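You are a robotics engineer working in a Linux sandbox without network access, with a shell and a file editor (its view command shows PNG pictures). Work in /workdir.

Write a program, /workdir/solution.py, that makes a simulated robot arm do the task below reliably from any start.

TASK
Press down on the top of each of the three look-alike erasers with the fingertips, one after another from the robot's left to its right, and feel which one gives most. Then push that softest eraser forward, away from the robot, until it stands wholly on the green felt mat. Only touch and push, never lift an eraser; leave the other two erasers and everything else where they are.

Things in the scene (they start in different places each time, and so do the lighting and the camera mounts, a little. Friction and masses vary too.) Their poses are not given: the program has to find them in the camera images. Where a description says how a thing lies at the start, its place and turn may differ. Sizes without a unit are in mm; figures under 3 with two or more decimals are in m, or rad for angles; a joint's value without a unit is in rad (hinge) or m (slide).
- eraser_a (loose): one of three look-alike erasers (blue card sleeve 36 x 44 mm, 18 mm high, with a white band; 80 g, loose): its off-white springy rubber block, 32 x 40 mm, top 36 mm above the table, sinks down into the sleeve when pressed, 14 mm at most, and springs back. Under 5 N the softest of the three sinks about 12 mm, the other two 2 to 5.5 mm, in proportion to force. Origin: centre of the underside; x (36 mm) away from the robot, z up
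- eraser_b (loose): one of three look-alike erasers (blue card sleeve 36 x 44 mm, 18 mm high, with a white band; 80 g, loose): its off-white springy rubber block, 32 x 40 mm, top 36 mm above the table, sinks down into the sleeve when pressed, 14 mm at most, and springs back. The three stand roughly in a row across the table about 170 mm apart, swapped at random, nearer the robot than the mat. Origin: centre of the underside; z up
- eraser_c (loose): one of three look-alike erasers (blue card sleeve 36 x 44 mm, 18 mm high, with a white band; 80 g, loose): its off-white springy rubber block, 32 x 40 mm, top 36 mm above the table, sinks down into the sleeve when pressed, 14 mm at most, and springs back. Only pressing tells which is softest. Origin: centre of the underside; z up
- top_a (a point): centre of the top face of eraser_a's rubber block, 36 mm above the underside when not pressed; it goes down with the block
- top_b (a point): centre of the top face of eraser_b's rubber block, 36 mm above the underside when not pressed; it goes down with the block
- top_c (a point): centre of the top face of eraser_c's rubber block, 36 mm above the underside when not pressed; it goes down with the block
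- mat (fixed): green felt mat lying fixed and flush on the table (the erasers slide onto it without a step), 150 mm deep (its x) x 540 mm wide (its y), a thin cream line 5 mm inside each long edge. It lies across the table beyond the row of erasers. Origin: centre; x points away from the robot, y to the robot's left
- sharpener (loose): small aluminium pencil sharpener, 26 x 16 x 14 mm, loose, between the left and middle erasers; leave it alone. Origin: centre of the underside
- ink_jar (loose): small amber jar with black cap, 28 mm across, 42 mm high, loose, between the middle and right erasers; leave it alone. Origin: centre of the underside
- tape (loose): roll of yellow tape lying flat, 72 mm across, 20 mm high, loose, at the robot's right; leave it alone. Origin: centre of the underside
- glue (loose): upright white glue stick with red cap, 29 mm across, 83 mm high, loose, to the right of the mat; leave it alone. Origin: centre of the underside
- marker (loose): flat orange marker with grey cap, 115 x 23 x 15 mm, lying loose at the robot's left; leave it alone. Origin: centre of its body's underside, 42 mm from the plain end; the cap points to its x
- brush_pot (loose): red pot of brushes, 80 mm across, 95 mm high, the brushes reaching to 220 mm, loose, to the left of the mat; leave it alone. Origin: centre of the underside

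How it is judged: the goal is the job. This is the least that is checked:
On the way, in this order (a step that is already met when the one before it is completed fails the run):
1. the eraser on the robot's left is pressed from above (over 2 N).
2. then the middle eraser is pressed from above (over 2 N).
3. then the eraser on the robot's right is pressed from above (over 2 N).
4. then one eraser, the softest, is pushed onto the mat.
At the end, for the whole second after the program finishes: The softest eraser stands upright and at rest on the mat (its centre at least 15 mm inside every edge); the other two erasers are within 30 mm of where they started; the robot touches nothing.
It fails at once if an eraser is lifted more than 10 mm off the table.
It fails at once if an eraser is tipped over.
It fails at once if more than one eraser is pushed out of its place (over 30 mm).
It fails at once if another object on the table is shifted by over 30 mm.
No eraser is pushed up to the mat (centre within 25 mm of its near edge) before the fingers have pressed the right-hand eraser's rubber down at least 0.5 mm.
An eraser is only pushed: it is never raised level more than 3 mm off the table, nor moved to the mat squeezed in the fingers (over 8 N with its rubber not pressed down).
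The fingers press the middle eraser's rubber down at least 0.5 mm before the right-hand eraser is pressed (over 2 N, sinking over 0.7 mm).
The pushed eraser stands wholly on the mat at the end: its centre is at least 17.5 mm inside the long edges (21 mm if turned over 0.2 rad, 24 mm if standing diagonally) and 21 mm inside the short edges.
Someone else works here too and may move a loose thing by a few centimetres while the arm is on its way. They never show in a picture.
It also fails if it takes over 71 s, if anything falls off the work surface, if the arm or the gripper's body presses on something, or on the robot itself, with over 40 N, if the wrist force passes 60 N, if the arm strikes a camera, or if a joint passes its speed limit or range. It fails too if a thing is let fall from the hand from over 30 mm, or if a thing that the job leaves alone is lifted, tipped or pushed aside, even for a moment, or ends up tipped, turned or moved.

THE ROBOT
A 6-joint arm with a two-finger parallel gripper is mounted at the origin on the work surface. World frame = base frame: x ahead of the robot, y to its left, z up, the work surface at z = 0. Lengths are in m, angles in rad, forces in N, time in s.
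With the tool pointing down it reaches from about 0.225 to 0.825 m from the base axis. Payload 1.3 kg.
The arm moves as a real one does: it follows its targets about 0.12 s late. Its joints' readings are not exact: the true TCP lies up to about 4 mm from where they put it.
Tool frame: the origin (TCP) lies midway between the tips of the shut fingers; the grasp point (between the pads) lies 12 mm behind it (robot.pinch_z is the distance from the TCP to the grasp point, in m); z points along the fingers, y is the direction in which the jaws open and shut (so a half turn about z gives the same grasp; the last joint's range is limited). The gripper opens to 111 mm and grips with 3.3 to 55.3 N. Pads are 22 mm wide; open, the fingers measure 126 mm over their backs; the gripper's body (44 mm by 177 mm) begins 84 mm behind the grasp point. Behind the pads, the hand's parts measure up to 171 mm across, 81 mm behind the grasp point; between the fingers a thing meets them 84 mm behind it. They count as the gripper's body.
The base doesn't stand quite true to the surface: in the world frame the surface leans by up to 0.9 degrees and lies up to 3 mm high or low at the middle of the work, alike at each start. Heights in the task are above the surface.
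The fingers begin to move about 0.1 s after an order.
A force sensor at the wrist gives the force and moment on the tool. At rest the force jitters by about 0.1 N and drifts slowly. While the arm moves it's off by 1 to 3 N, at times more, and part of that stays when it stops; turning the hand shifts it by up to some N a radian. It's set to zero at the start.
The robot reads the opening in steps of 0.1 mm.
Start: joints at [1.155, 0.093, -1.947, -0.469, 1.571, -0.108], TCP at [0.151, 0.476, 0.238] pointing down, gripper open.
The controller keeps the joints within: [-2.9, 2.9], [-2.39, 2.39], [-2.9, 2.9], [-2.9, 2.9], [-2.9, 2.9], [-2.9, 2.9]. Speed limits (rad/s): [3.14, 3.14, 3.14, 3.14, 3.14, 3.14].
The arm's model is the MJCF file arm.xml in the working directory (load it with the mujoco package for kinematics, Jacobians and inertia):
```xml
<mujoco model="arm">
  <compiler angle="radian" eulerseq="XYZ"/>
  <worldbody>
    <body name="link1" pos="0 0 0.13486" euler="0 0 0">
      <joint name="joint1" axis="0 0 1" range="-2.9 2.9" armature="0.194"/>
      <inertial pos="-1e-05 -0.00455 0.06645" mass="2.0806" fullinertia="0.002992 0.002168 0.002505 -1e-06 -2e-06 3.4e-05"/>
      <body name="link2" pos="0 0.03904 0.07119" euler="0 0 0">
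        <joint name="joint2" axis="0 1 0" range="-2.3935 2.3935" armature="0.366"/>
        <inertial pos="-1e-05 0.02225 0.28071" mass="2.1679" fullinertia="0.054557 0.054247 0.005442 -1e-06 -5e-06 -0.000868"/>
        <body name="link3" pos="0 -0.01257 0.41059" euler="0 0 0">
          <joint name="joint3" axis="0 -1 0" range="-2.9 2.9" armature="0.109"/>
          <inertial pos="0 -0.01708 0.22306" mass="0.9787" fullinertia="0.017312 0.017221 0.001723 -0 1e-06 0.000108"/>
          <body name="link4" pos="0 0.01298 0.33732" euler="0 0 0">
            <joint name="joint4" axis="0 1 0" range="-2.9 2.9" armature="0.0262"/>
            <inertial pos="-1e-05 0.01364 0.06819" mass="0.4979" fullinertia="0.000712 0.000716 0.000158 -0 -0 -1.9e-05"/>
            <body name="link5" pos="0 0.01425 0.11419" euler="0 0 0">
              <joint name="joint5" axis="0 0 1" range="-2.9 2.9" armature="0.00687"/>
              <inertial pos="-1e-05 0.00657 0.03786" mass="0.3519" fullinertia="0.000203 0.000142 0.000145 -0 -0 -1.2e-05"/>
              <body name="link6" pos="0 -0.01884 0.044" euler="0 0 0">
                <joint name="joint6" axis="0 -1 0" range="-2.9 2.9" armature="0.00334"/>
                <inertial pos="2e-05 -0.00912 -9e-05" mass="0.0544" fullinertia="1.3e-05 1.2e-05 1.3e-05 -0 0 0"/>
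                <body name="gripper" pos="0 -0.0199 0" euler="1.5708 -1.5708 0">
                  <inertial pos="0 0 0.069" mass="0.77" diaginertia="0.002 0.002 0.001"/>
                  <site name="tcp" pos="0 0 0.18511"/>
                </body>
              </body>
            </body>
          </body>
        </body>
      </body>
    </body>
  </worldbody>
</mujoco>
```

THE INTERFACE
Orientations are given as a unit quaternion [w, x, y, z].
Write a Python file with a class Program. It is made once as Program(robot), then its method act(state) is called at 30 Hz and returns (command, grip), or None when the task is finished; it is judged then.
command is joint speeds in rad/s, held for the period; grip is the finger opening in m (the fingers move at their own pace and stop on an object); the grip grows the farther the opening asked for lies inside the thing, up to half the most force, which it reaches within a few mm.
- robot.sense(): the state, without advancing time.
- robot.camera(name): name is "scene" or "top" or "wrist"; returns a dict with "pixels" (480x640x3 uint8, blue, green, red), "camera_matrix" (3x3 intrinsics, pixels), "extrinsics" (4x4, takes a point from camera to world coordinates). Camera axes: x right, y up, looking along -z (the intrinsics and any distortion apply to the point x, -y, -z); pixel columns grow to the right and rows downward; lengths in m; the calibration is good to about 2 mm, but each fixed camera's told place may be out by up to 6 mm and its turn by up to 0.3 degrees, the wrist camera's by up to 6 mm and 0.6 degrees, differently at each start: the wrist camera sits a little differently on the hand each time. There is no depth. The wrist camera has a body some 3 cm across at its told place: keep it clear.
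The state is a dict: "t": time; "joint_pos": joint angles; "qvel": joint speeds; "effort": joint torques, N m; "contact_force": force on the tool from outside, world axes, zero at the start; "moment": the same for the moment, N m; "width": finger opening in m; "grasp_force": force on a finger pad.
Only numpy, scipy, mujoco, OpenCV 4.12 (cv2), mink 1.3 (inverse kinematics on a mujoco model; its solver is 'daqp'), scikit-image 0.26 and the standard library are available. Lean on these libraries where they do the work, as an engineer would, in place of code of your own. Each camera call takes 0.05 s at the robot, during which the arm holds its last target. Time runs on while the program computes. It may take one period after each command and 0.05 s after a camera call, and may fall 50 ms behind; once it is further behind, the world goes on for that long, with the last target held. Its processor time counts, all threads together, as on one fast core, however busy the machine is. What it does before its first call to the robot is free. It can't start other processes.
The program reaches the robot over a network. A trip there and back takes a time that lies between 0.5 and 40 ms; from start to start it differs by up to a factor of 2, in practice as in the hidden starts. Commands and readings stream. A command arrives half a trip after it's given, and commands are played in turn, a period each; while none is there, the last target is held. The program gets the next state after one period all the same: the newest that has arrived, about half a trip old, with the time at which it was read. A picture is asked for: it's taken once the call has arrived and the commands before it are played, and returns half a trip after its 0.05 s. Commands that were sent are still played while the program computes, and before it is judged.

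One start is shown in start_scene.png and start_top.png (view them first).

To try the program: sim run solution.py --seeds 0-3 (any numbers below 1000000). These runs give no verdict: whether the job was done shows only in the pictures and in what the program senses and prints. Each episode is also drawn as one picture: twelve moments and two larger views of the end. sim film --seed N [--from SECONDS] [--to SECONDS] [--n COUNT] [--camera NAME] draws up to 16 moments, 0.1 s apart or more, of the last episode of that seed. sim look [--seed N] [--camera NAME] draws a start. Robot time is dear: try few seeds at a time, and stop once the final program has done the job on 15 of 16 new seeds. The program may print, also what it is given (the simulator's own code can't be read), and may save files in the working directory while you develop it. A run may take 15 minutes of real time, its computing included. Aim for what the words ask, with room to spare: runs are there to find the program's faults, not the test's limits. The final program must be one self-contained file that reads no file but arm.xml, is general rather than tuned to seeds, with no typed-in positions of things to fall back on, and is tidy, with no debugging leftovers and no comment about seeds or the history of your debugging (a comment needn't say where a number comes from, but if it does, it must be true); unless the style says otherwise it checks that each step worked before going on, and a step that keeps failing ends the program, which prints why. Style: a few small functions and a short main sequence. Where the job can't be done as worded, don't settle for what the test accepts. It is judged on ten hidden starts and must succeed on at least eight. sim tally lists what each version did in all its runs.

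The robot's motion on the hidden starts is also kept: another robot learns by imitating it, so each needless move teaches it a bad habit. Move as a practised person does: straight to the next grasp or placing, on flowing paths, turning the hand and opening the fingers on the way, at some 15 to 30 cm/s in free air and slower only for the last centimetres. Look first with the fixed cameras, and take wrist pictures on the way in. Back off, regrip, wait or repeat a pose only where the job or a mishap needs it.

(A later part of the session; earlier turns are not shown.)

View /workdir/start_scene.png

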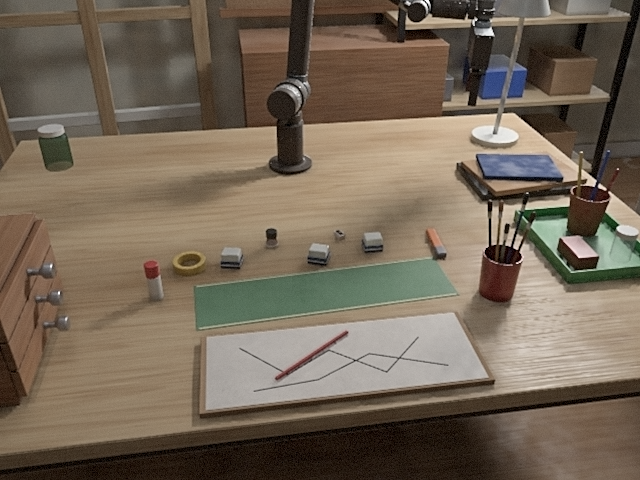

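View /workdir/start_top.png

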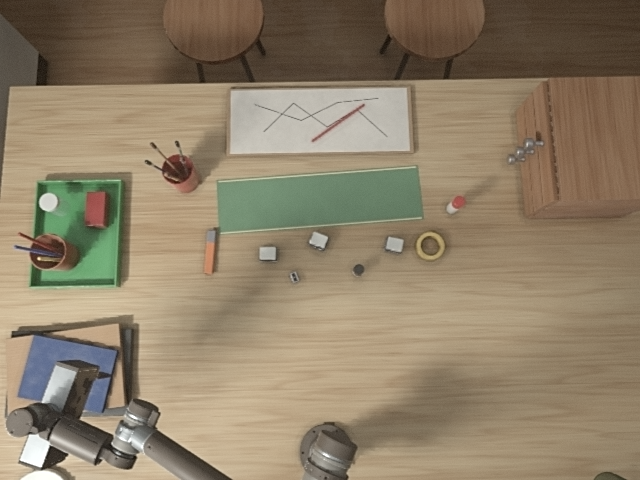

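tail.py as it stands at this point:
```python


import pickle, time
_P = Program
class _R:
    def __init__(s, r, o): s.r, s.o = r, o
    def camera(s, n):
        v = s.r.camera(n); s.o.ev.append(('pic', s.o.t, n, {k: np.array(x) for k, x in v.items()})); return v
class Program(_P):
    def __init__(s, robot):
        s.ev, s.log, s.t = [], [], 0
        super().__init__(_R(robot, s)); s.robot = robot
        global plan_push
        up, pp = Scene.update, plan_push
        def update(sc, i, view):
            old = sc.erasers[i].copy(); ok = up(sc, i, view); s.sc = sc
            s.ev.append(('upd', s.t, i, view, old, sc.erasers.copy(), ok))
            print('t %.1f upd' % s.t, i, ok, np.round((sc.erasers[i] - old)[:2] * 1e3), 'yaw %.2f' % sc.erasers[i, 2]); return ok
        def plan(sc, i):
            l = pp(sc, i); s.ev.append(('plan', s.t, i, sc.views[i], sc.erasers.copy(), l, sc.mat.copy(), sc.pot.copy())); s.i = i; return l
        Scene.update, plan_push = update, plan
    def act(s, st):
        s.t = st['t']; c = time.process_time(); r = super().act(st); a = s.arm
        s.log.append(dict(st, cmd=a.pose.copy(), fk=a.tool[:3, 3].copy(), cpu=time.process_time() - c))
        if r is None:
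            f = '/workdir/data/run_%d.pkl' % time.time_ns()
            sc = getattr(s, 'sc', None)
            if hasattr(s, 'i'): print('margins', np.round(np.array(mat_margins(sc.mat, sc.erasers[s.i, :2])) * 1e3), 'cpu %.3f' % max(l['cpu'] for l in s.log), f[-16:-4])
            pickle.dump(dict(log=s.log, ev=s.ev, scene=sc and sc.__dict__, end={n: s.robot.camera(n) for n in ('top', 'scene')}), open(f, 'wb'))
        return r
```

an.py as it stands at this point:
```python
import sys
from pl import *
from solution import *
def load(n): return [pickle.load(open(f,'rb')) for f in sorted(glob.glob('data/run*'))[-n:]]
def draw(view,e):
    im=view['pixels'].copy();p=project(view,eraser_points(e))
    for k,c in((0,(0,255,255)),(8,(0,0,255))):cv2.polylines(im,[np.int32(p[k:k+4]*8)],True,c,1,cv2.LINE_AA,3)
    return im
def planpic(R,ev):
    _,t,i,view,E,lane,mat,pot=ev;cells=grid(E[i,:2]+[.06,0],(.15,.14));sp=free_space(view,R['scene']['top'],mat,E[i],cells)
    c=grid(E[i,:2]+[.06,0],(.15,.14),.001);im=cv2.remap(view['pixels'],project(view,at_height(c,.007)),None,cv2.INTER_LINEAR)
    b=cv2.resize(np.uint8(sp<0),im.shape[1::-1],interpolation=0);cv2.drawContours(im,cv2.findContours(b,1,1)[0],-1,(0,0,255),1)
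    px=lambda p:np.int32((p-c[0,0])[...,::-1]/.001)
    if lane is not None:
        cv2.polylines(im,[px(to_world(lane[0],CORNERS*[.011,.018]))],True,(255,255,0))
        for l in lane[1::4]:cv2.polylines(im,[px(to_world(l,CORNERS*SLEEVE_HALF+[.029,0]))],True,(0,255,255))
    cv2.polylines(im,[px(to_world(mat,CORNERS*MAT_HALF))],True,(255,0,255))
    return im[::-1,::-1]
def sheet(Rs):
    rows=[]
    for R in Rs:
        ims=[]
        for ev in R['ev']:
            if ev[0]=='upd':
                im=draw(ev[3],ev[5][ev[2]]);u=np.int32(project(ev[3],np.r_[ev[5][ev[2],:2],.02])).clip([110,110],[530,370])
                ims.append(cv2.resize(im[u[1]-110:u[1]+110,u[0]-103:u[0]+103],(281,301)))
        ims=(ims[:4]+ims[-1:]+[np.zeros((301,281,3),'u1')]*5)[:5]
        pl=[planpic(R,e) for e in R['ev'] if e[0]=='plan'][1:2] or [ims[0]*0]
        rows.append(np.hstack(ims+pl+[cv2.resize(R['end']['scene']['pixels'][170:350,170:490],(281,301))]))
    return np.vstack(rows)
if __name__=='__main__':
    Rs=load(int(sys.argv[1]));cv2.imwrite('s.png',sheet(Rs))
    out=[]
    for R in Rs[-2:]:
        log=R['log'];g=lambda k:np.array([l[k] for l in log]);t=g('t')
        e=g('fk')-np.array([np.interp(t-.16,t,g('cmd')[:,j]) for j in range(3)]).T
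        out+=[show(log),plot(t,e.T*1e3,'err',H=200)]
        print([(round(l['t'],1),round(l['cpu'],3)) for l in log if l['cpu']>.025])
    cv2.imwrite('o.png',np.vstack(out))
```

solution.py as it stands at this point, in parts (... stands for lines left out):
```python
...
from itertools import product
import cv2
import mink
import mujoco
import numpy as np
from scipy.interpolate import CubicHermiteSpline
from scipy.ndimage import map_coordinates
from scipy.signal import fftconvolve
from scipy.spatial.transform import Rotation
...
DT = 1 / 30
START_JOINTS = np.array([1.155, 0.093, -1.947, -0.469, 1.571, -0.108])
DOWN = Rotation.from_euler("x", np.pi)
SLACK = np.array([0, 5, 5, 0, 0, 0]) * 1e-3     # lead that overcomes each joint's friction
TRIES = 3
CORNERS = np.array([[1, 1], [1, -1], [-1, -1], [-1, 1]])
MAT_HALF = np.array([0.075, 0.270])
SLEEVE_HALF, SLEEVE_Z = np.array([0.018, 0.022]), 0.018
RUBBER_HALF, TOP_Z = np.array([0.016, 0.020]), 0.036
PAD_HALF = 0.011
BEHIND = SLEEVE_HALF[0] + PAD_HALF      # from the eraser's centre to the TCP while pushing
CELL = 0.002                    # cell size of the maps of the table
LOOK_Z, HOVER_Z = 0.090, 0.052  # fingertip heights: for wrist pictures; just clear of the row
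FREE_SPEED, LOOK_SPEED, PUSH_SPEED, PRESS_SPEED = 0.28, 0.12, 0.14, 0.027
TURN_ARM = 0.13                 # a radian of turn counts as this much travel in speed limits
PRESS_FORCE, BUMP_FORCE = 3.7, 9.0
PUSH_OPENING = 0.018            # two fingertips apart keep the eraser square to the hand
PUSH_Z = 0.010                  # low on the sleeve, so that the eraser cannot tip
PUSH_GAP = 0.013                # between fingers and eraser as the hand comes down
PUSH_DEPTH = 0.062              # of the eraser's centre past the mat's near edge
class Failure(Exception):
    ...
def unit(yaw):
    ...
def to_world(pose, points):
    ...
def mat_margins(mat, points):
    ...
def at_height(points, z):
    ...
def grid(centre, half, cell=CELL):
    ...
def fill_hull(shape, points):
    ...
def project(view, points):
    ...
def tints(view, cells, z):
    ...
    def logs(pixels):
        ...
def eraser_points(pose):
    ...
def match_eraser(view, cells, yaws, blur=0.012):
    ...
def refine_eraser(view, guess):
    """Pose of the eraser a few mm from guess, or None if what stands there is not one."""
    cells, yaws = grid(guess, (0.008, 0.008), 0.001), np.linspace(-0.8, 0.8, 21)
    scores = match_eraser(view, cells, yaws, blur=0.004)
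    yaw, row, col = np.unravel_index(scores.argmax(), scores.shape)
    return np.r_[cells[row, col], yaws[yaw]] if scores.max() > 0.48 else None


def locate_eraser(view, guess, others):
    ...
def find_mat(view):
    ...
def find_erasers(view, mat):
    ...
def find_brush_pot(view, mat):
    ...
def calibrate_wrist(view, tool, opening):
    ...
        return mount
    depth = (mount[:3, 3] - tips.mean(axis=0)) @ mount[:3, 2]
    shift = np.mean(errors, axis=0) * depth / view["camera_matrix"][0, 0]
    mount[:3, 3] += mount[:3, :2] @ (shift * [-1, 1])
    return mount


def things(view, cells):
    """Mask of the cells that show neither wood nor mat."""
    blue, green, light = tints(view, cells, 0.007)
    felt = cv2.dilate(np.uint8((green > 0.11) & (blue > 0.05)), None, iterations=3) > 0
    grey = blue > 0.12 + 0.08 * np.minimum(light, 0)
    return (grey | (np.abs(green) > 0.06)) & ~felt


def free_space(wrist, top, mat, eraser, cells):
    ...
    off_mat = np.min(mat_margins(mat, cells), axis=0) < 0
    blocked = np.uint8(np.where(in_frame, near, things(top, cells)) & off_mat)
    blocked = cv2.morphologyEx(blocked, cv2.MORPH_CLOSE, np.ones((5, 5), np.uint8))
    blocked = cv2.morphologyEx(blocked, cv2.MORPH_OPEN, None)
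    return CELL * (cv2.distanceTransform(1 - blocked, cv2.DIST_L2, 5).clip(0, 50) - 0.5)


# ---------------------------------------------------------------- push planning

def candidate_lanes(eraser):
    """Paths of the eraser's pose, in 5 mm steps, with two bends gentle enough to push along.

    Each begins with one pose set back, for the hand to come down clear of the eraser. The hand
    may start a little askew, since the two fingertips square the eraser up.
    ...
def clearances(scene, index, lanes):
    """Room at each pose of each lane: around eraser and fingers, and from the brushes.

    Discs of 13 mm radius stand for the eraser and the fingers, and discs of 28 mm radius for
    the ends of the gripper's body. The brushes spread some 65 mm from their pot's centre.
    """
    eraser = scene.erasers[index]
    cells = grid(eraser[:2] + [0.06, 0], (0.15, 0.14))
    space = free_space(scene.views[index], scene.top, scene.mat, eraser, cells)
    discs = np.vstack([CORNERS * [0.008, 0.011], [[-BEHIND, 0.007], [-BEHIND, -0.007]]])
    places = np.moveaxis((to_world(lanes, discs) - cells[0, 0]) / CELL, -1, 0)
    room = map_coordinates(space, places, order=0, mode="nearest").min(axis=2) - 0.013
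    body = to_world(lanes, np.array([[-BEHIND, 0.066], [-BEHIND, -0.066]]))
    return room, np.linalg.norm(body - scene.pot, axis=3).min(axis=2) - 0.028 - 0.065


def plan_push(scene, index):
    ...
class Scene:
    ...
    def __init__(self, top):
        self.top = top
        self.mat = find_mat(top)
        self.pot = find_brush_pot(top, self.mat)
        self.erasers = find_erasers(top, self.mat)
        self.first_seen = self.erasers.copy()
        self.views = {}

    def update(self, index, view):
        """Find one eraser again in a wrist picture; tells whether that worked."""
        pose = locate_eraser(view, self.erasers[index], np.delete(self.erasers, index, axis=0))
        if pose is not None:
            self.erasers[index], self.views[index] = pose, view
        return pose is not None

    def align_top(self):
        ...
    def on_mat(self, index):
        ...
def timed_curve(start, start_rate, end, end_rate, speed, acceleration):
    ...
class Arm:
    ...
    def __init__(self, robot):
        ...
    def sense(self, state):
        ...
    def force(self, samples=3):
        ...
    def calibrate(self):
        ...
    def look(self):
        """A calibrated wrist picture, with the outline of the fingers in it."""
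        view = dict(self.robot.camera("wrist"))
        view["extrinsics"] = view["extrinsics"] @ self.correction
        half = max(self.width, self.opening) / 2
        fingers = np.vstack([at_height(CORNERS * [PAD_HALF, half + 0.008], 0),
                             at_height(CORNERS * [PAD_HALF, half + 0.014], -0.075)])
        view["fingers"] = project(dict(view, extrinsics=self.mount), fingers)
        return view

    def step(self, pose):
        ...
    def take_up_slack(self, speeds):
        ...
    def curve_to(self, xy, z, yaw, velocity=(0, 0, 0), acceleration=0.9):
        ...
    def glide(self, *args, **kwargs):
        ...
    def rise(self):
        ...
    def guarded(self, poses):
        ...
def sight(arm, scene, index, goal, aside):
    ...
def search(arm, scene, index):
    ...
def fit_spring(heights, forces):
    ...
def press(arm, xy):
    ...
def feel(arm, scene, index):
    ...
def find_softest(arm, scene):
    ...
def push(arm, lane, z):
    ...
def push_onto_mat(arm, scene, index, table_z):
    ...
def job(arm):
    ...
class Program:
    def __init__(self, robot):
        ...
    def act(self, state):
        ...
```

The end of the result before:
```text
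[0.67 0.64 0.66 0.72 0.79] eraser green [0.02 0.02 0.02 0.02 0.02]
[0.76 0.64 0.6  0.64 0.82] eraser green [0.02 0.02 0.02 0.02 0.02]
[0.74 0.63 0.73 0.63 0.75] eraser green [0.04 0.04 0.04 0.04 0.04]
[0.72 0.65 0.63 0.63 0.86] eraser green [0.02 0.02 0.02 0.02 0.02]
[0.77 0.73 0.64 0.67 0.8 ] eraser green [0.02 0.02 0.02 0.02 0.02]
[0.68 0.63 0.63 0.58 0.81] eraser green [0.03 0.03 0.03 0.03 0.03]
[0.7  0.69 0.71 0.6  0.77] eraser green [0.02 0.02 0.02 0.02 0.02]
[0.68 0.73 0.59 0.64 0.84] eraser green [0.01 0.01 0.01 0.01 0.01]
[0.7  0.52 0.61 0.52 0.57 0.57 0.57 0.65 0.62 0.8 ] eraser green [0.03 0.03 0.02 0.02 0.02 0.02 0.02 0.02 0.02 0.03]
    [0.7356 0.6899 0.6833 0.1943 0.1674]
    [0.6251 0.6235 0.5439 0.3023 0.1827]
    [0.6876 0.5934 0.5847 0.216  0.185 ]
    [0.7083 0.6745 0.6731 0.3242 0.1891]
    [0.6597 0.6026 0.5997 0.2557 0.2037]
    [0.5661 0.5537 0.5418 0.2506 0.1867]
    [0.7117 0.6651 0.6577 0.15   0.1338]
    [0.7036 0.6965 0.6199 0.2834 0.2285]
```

```bash
cd /workdir; sed -i 's/scores.max() > 0.48/scores.max() > 0.4/' solution.py; python - <<'E'
from an import *
rows=[]
for R in load(12)[:8]+load(1):
    ups=[e for e in R['ev'] if e[0]=='upd' and e[6]];mat=R['scene']['mat'];ims=[]
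    for e in ups[:4]:
        v=e[3];c=grid(e[5][e[2],:2]+[.02,0],(.1,.2));im=cv2.remap(v['pixels'],project(v,at_height(c,.007)),None,1)
        sp=free_space(v,R['scene']['top'],mat,e[5][e[2]],c);im=cv2.resize(im,None,fx=2,fy=2);b=cv2.resize(np.uint8(sp<0),None,fx=2,fy=2,interpolation=0)
        cv2.drawContours(im,cv2.findContours(b,1,1)[0],-1,(0,0,255),1);ims.append(im[::-1,::-1])
    rows.append(np.hstack(ims))
cv2.imwrite('o.png',np.vstack(rows))
E
```

View /workdir/o.png

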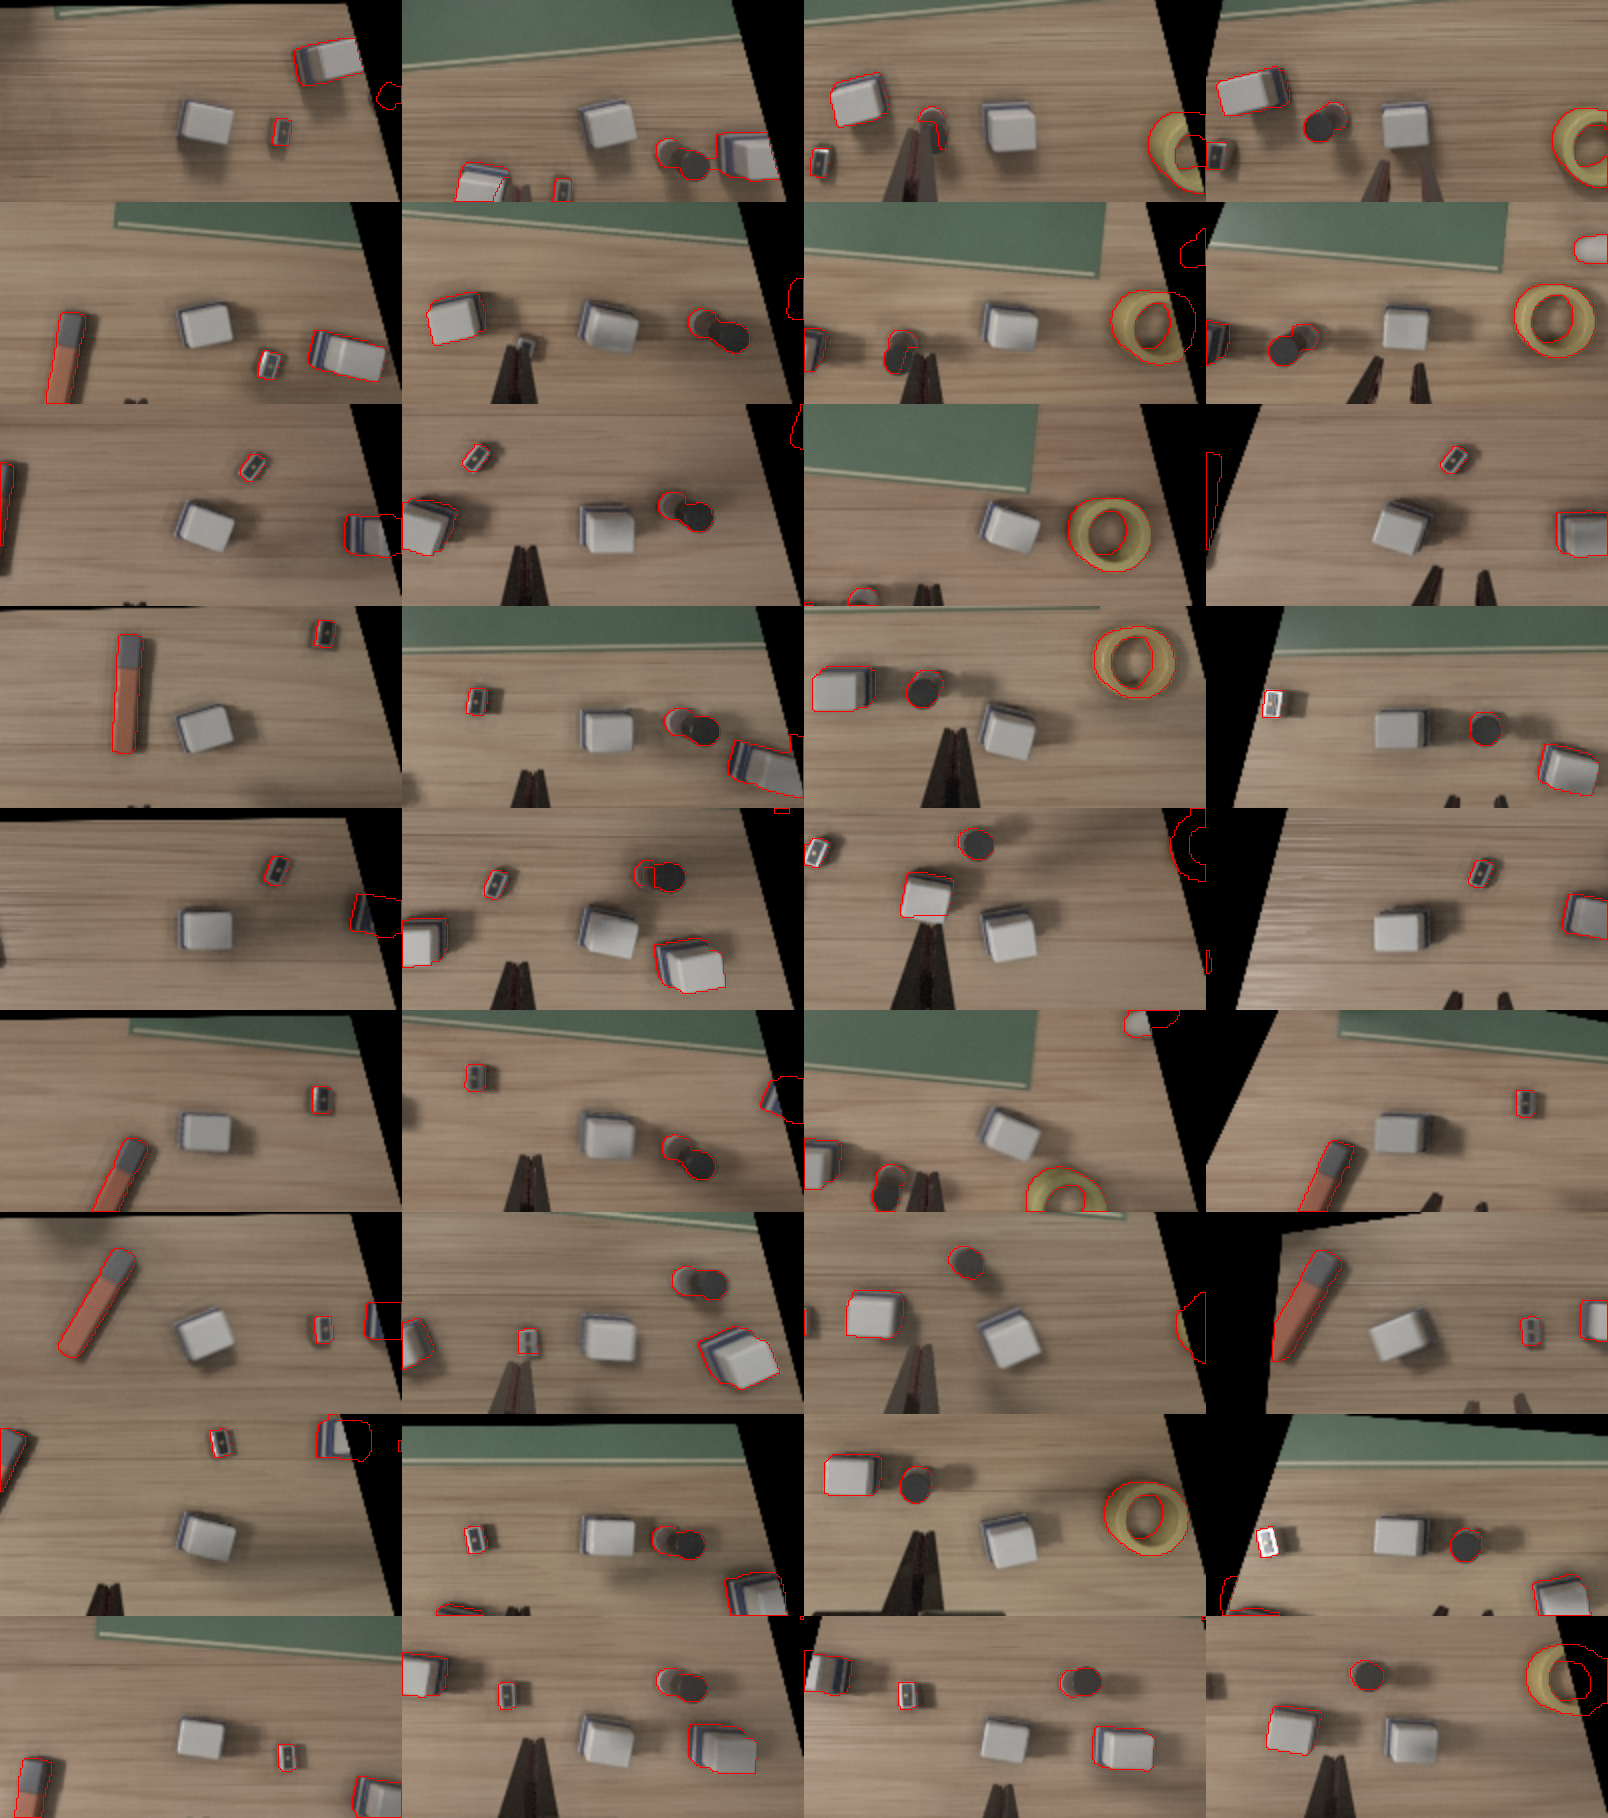

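```bash
cd /workdir; awk 'length>100' solution.py; sim run solution.py --seeds 100-107
```

```text
seed 100: ran (17.02 s)
  peaks (forces smoothed over 0.04 s; joint_speed as a share of its limit): {'wrist_N': 7.81, 'joint_speed': 0.25}
  printed:
    eraser 1 from the left gives 14.2 mm under 5 N
    eraser 2 from the left gives 2.8 mm under 5 N
    eraser 3 from the left gives 5.3 mm under 5 N
    done: eraser 1 from the left, the softest, stands on the mat
seed 101: ran (16.49 s)
  peaks (forces smoothed over 0.04 s; joint_speed as a share of its limit): {'wrist_N': 6.96, 'joint_speed': 0.27}
  printed:
    eraser 1 from the left gives 5.2 mm under 5 N
    eraser 2 from the left gives 12.0 mm under 5 N
    eraser 3 from the left gives 2.6 mm under 5 N
    done: eraser 2 from the left, the softest, stands on the mat
seed 102: ran (15.36 s)
  peaks (forces smoothed over 0.04 s; joint_speed as a share of its limit): {'wrist_N': 7.92, 'joint_speed': 0.22}; upsets: ['eraser_a was moved 26 mm at 2.1 s']
  printed:
    eraser 1 from the left gives 4.8 mm under 5 N
    eraser 2 from the left gives 2.8 mm under 5 N
    eraser 3 from the left gives 13.3 mm under 5 N
    done: eraser 3 from the left, the softest, stands on the mat
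seed 103: ran (15.62 s)
  peaks (forces smoothed over 0.04 s; joint_speed as a share of its limit): {'wrist_N': 7.52, 'joint_speed': 0.28}; upsets: ['eraser_a was moved 18 mm at 1.4 s']
  printed:
    eraser 1 from the left gives 2.7 mm under 5 N
    eraser 2 from the left gives 12.2 mm under 5 N
    eraser 3 from the left gives 4.3 mm under 5 N
    done: eraser 2 from the left, the softest, stands on the mat
seed 104: ran (15.66 s)
  peaks (forces smoothed over 0.04 s; joint_speed as a share of its limit): {'wrist_N': 7.5, 'joint_speed': 0.22}
  printed:
    eraser 1 from the left gives 4.7 mm under 5 N
    eraser 2 from the left gives 2.7 mm under 5 N
    eraser 3 from the left gives 12.1 mm under 5 N
    done: eraser 3 from the left, the softest, stands on the mat
seed 105: ran (16.36 s)
  peaks (forces smoothed over 0.04 s; joint_speed as a share of its limit): {'wrist_N': 8.05, 'joint_speed': 0.2}; upsets: ['eraser_a was moved 29 mm at 5.6 s']
  printed:
    eraser 1 from the left gives 12.9 mm under 5 N
    eraser 2 from the left gives 5.6 mm under 5 N
    eraser 3 from the left gives 2.9 mm under 5 N
    done: eraser 1 from the left, the softest, stands on the mat
seed 106: ran (15.86 s)
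  peaks (forces smoothed over 0.04 s; joint_speed as a share of its limit): {'wrist_N': 7.48, 'joint_speed': 0.25}
  printed:
    eraser 1 from the left gives 5.0 mm under 5 N
    eraser 2 from the left gives 2.6 mm under 5 N
    eraser 3 from the left gives 13.3 mm under 5 N
    done: eraser 3 from the left, the softest, stands on the mat
seed 107: ran (17.12 s)
  peaks (forces smoothed over 0.04 s; joint_speed as a share of its limit): {'wrist_N': 8.1, 'joint_speed': 0.21}
  printed:
    eraser 1 from the left gives 2.3 mm under 5 N
    eraser 2 from the left gives 13.0 mm under 5 N
    eraser 3 from the left gives 5.2 mm under 5 N
    done: eraser 2 from the left, the softest, stands on the mat
seed 100 drawn, picture: /workdir/pics/film_30_100.png
seed 101 drawn, picture: /workdir/pics/film_30_101.png
seed 102 drawn, picture: /workdir/pics/film_30_102.png
seed 103 drawn, picture: /workdir/pics/film_30_103.png
seed 104 drawn, picture: /workdir/pics/film_30_104.png
seed 105 drawn, picture: /workdir/pics/film_30_105.png
seed 106 drawn, picture: /workdir/pics/film_30_106.png
seed 107 drawn, picture: /workdir/pics/film_30_107.png
8 run
```

```bash
cd /workdir; cat > chk.py <<'E'
import sys,subprocess,glob,cv2,numpy as np,os
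rows=[]
for s in range(int(sys.argv[1]),int(sys.argv[2])+1):
    f=subprocess.run(['sim','look','--seed',str(s),'--camera','top'],capture_output=True,text=True).stdout.split()[-1]
    a=cv2.resize(cv2.imread(f),(600,450),interpolation=cv2.INTER_AREA)
    film=cv2.imread(max(glob.glob('pics/film_*_%d.png'%s),key=os.path.getmtime));b=film[675:,600:]
    c=lambda i:cv2.resize(i[130:300,120:470],None,fx=1.6,fy=1.6,interpolation=cv2.INTER_CUBIC)
    d=np.clip(128+2*(cv2.blur(b,(2,2)).astype(int)-cv2.blur(a,(2,2))),0,255).astype('u1')
    r=np.hstack([c(a),c(b),c(d),cv2.resize(film[675:,:600],(362,272))]);cv2.putText(r,str(s),(5,265),0,.7,(0,0,0),2);rows.append(r)
cv2.imwrite('o.png',np.vstack(rows))
E
python chk.py 100 107
```

View /workdir/o.png

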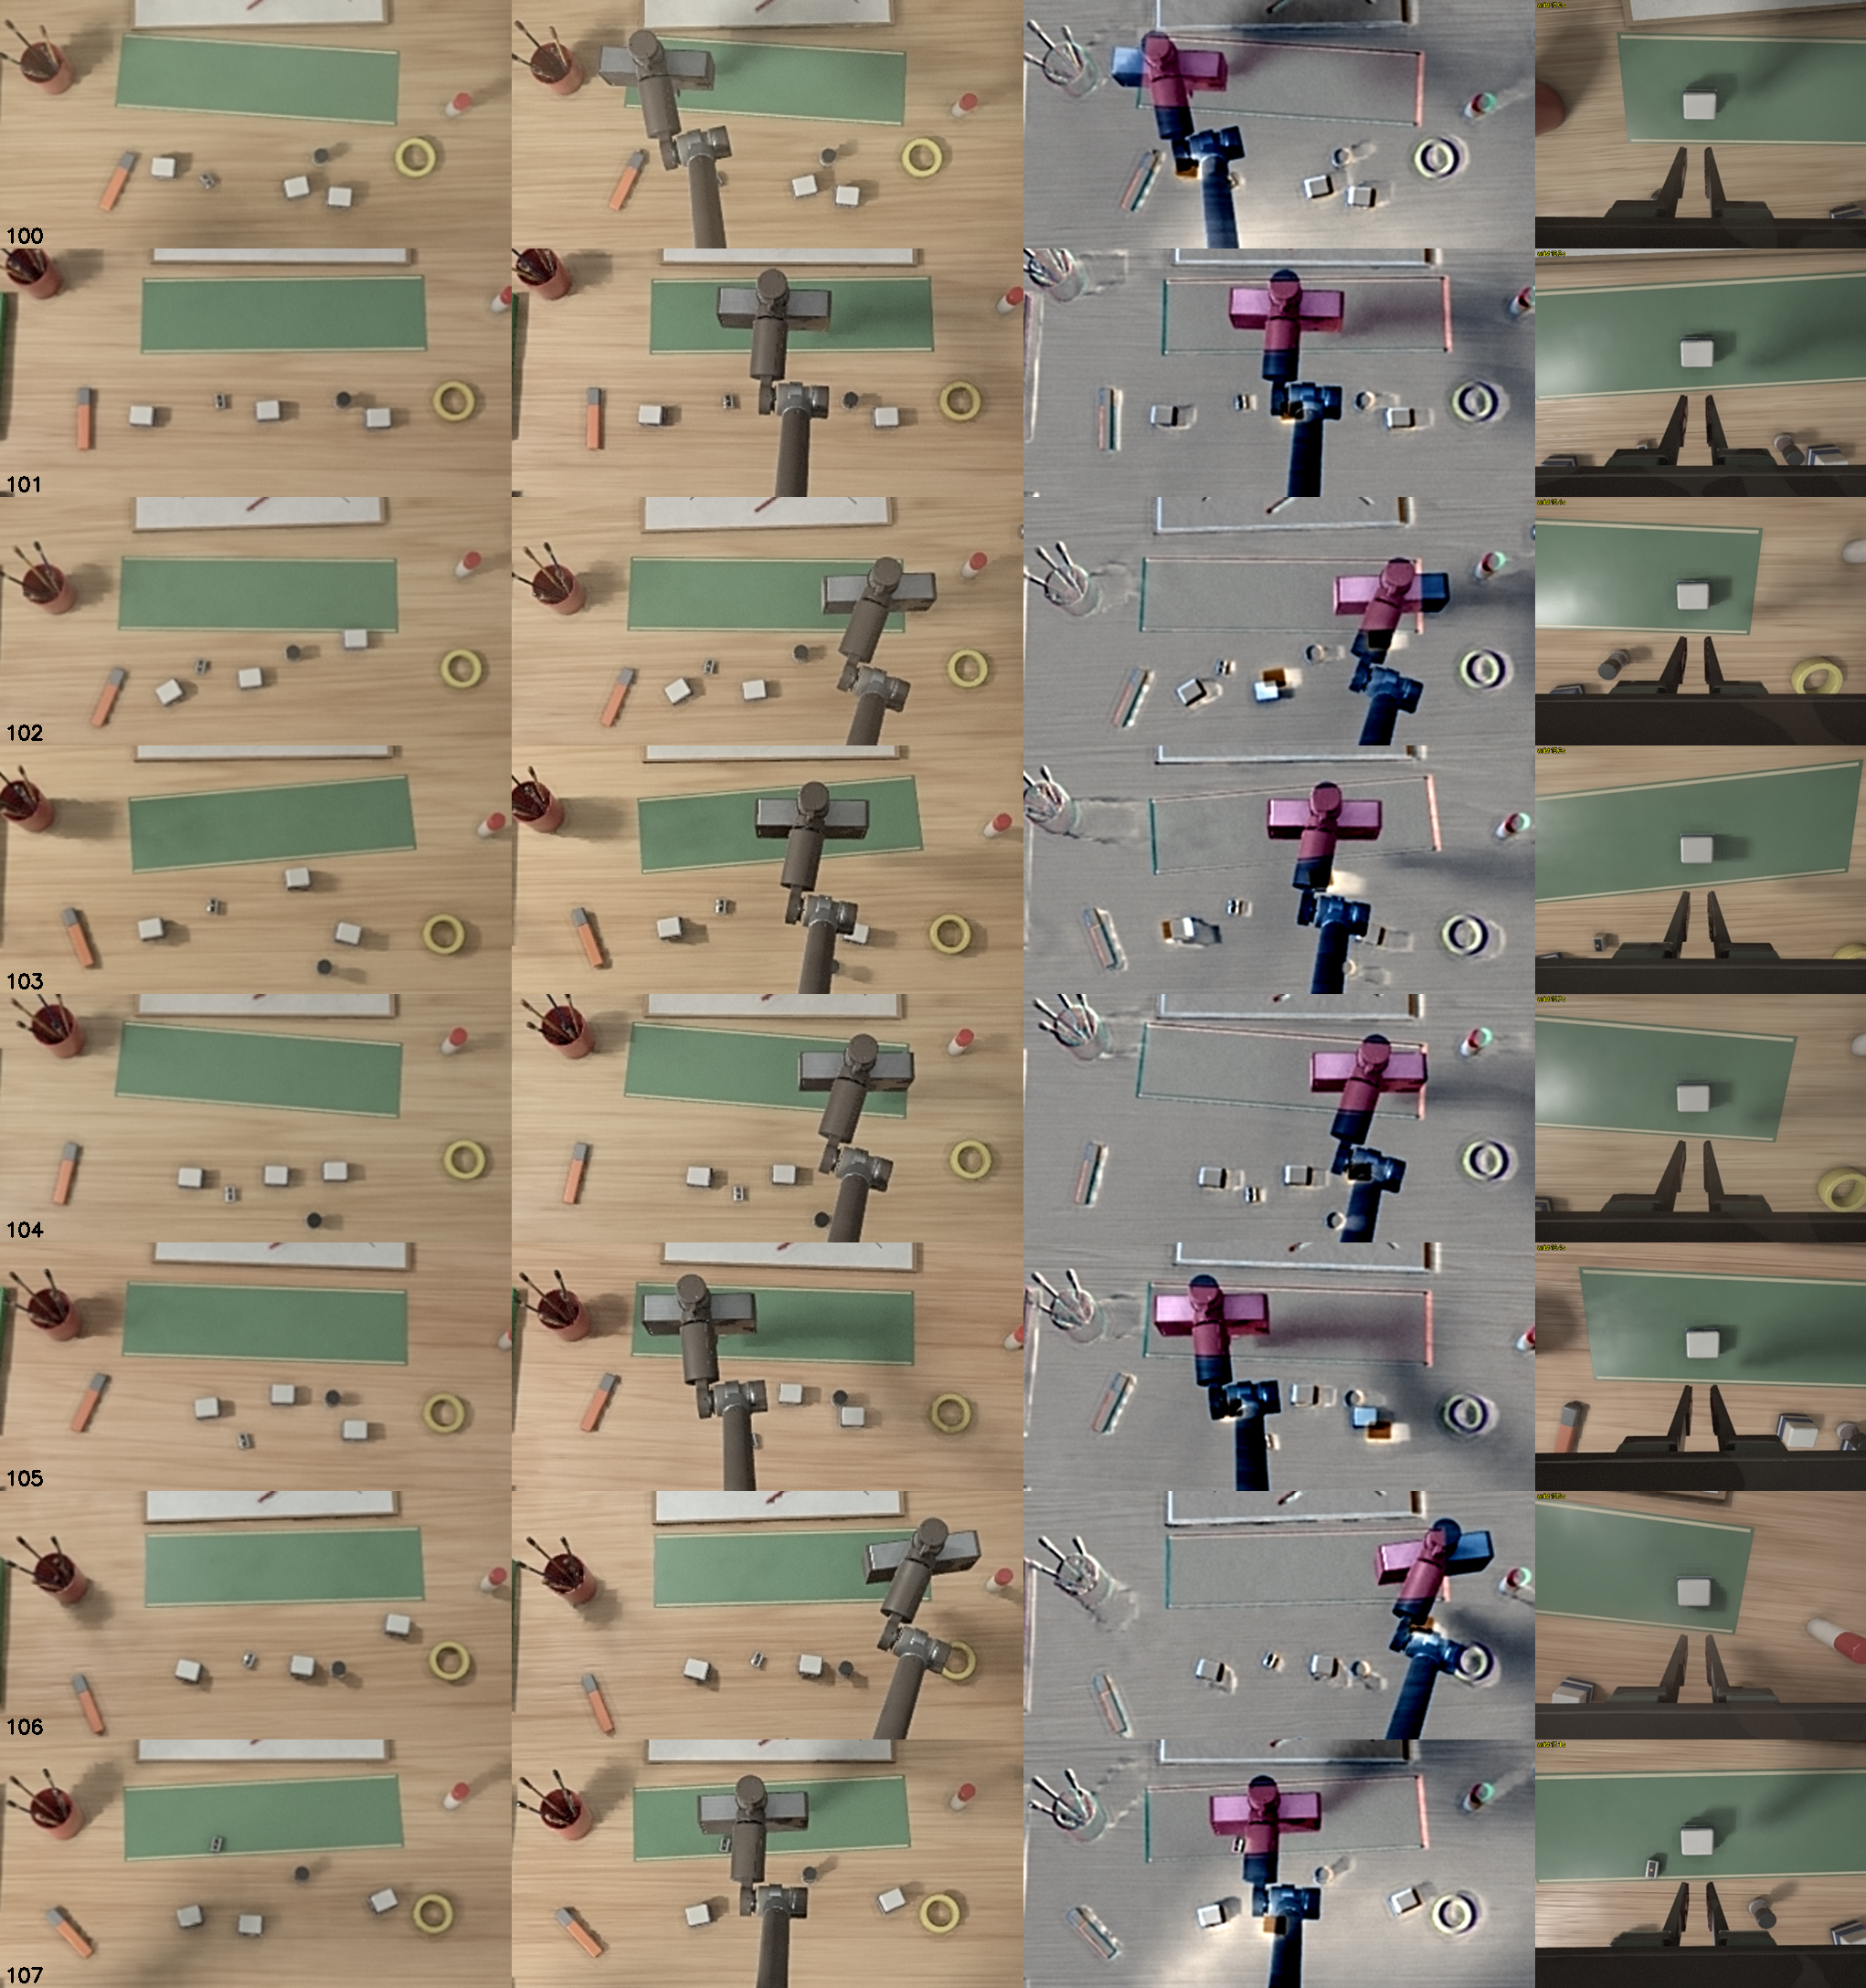

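```bash
cd /workdir; python - <<'E'
s=open('solution.py').read()
def rep(a,b):
    global s
    assert s.count(a)==1,a
    s=s.replace(a,b)
a=s.index("def things(");b=s.index("# ---------------------------------------------------------------- push planning")
s=s[:a]+'''def things(view, mat, cells):
    """Mask of the cells where something stands on the wood or on the mat."""
    blue, green, light = tints(view, cells, 0.007)
    felt = cv2.dilate(np.uint8((green > 0.11) & (blue > 0.05)), None, iterations=3) > 0
    on_wood = ((blue > 0.12 + 0.08 * np.minimum(light, 0)) | (np.abs(green) > 0.06)) & ~felt
    # Glare takes the green out of the felt too, but only in broad, bright patches.
    paler, darker = (cv2.morphologyEx(np.float32(tint), cv2.MORPH_BLACKHAT, np.ones((23, 23)))
                     for tint in (green, light))
    on_felt = (blue > 0.18) & (green < 0.11) & ((paler > 0.08) | (darker > 0.4))
    return np.where(np.min(mat_margins(mat, cells), axis=0) > 0, on_felt, on_wood)


def free_space(sightings, mat, cells):
    """Map of the distance to the nearest thing other than the sighted eraser.

    Sightings are (picture, the eraser's outline in it); each cell takes the last that shows it.
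    """
    blocked = np.zeros(cells.shape[:2], np.uint8)
    for view, outline in sightings:
        pixels = project(view, at_height(cells, 0.007))
        masks = np.dstack([view["hand"], fill_hull(view["hand"].shape, outline)])
        masks = cv2.dilate(np.uint8(masks), np.ones((11, 11), np.uint8))
        shown, other = cv2.split(cv2.remap(1 - masks, pixels, None, cv2.INTER_NEAREST))
        blocked = np.where(shown, things(view, mat, cells) & other, blocked)
    blocked = cv2.morphologyEx(blocked, cv2.MORPH_CLOSE, np.ones((5, 5), np.uint8))
    blocked = cv2.morphologyEx(blocked, cv2.MORPH_OPEN, None)
    return CELL * (cv2.distanceTransform(1 - blocked, cv2.DIST_L2, 5).clip(0, 50) - 0.5)


'''+s[b:]
rep('''    eraser = scene.erasers[index]
    cells = grid(eraser[:2] + [0.06, 0], (0.15, 0.14))
    space = free_space(scene.views[index], scene.top, scene.mat, eraser, cells)
''','''    cells = grid(scene.erasers[index, :2] + [0.08, 0], (0.17, 0.14))
    space = free_space(scene.sightings[index], scene.mat, cells)
''')
rep("        self.top = top\n","        self.top = dict(top, hand=np.zeros(top[\"pixels\"].shape[:2], bool))\n")
rep("        self.views = {}\n","        self.sightings = [[(self.top, project(top, eraser_points(pose)))] for pose in self.erasers]\n")
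rep("            self.erasers[index], self.views[index] = pose, view\n","            self.erasers[index] = pose\n            self.sightings[index].append((view, project(view, eraser_points(pose))))\n")
rep('with the outline of the fingers in it."""','with a mask of what the hand hides in it."""')
rep('''        view["fingers"] = project(dict(view, extrinsics=self.mount), fingers)
''','''        outline = project(dict(view, extrinsics=self.mount), fingers)
        view["hand"] = fill_hull(view["pixels"].shape[:2], outline)
        view["hand"][int(outline[:4, 1].min()) + 90:] = True
''')
open('solution.py','w').write(s)
t=open('tail.py').read()
t=t.replace("sc.views[i], sc.erasers.copy()","list(sc.sightings[i]), sc.erasers.copy()")
open('tail.py','w').write(t)
t=open('an.py').read()
t=t.replace("_,t,i,view,E,lane,mat,pot=ev;","_,t,i,S,E,lane,mat,pot=ev;view=S[-1][0];").replace("free_space(view,R['scene']['top'],mat,E[i],cells)","free_space(S,mat,cells)")
open('an.py','w').write(t)
E
python - <<'E'
from an import *
# row at which the finger carriages begin, against the row of the modelled finger base
for R in load(12)[:8]:
    v=[e for e in R['ev'] if e[0]=='upd'][0][3];print(v['fingers'][:,1].round())
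E
```

```text
[281. 281. 319. 319. 374. 374. 431. 431.]
[284. 284. 322. 322. 378. 378. 435. 435.]
[283. 283. 321. 321. 377. 377. 435. 435.]
[278. 278. 316. 316. 368. 368. 426. 426.]
[272. 272. 311. 310. 359. 359. 417. 417.]
[283. 283. 321. 321. 377. 377. 435. 435.]
[278. 278. 316. 316. 369. 369. 427. 427.]
[267. 267. 305. 305. 350. 350. 408. 408.]
```

```bash
cd /workdir; python - <<'E'
s=open('solution.py').read()
a='''        view["hand"][int(outline[:4, 1].min()) + 90:] = True
'''
assert a in s
s=s.replace(a,'''        view["hand"][int(outline[4:, 1].min()):] = True     # the body, from the fingers' roots on
''')
open('solution.py','w').write(s)
E
cat solution.py tail.py > dev.py; sim run dev.py --seeds 102,104,107; python - <<'E'
from an import *
import time
rows=[]
for R in load(3):
    mat=R['scene']['mat'];ups=[e for e in R['ev'] if e[0]=='upd'];ims=[]
    for v in [R['scene']['top'],ups[1][3],ups[3][3],ups[4][3]]:
        c=grid((.53,ups[3][5][ups[3][2],1]),(.2,.22));im=cv2.remap(v['pixels'],project(v,at_height(c,.007)),None,1)
        sp=free_space([(v,np.zeros((3,2)))],mat,c);im=cv2.resize(im,None,fx=2,fy=2);b=cv2.resize(np.uint8(sp<0),None,fx=2,fy=2,interpolation=0)
        cv2.drawContours(im,cv2.findContours(b,1,1)[0],-1,(0,0,255),1);ims.append(im[::-1,::-1])
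    ims.append(cv2.resize(planpic(R,[e for e in R['ev'] if e[0]=='plan'][1]),(375,402)))
    rows.append(np.hstack(ims));print([(round(l['t'],1),round(l['cpu'],3)) for l in R['log'] if l['cpu']>.025])
cv2.imwrite('o.png',np.vstack(rows))
E
```

View /workdir/o.png

```text
seed 102: ran (15.46 s)
  peaks (forces smoothed over 0.04 s; joint_speed as a share of its limit): {'wrist_N': 7.92, 'joint_speed': 0.22}; upsets: ['eraser_a was moved 26 mm at 2.1 s']
  printed:
    t 2.2 upd 0 True [-8. -3.] yaw 0.56
    eraser 1 from the left gives 4.8 mm under 5 N
    t 4.9 upd 1 True [-31.   3.] yaw 0.08
    eraser 2 from the left gives 2.8 mm under 5 N
    t 7.9 upd 2 True [-3. -7.] yaw 0.08
    eraser 3 from the left gives 13.3 mm under 5 N
    t 10.8 upd 2 True [ 0. -6.] yaw 0.00
    t 14.0 upd 2 True [-2.  4.] yaw 0.00
    done: eraser 3 from the left, the softest, stands on the mat
    margins [61. 89. 83.] cpu 0.169 744805359433
seed 104: ran (15.76 s)
  peaks (forces smoothed over 0.04 s; joint_speed as a share of its limit): {'wrist_N': 7.5, 'joint_speed': 0.22}
  printed:
    t 2.3 upd 0 True [ 7. -3.] yaw -0.08
    eraser 1 from the left gives 4.7 mm under 5 N
    t 5.0 upd 1 True [ 5. -5.] yaw 0.00
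    eraser 2 from the left gives 2.7 mm under 5 N
    t 7.5 upd 2 True [ 6. -7.] yaw -0.08
    eraser 3 from the left gives 12.1 mm under 5 N
    t 10.3 upd 2 True [ 1. -3.] yaw 0.00
    t 14.3 upd 2 True [0. 2.] yaw 0.00
    done: eraser 3 from the left, the softest, stands on the mat
    margins [ 66.  84. 128.] cpu 0.135 744657450531
seed 107: ran (17.23 s)
  peaks (forces smoothed over 0.04 s; joint_speed as a share of its limit): {'wrist_N': 8.1, 'joint_speed': 0.21}
  printed:
    t 2.3 upd 0 True [-2.  9.] yaw 0.24
    eraser 1 from the left gives 2.3 mm under 5 N
    t 4.9 upd 1 True [-1.  7.] yaw 0.00
    eraser 2 from the left gives 13.0 mm under 5 N
    t 8.3 upd 2 True [0. 4.] yaw 0.40
    eraser 3 from the left gives 5.2 mm under 5 N
    t 11.5 upd 1 True [ 0. -3.] yaw -0.08
    t 15.8 upd 1 True [-1.  1.] yaw -0.08
    done: eraser 2 from the left, the softest, stands on the mat
    margins [ 62.  88. 263.] cpu 0.170 778461088914
seed 102 drawn, picture: /workdir/pics/film_33_102.png
seed 104 drawn, picture: /workdir/pics/film_33_104.png
seed 107 drawn, picture: /workdir/pics/film_33_107.png
3 run
[(0.0, 0.125), (2.3, 0.08), (5.0, 0.063), (7.5, 0.057), (9.9, 0.08), (10.3, 0.135), (14.3, 0.046)]
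[(0.0, 0.119), (2.2, 0.099), (4.9, 0.065), (7.9, 0.056), (10.3, 0.073), (10.8, 0.169), (14.0, 0.065)]
[(0.0, 0.111), (2.3, 0.09), (4.9, 0.076), (8.3, 0.061), (10.4, 0.087), (11.5, 0.17), (15.8, 0.04)]
```

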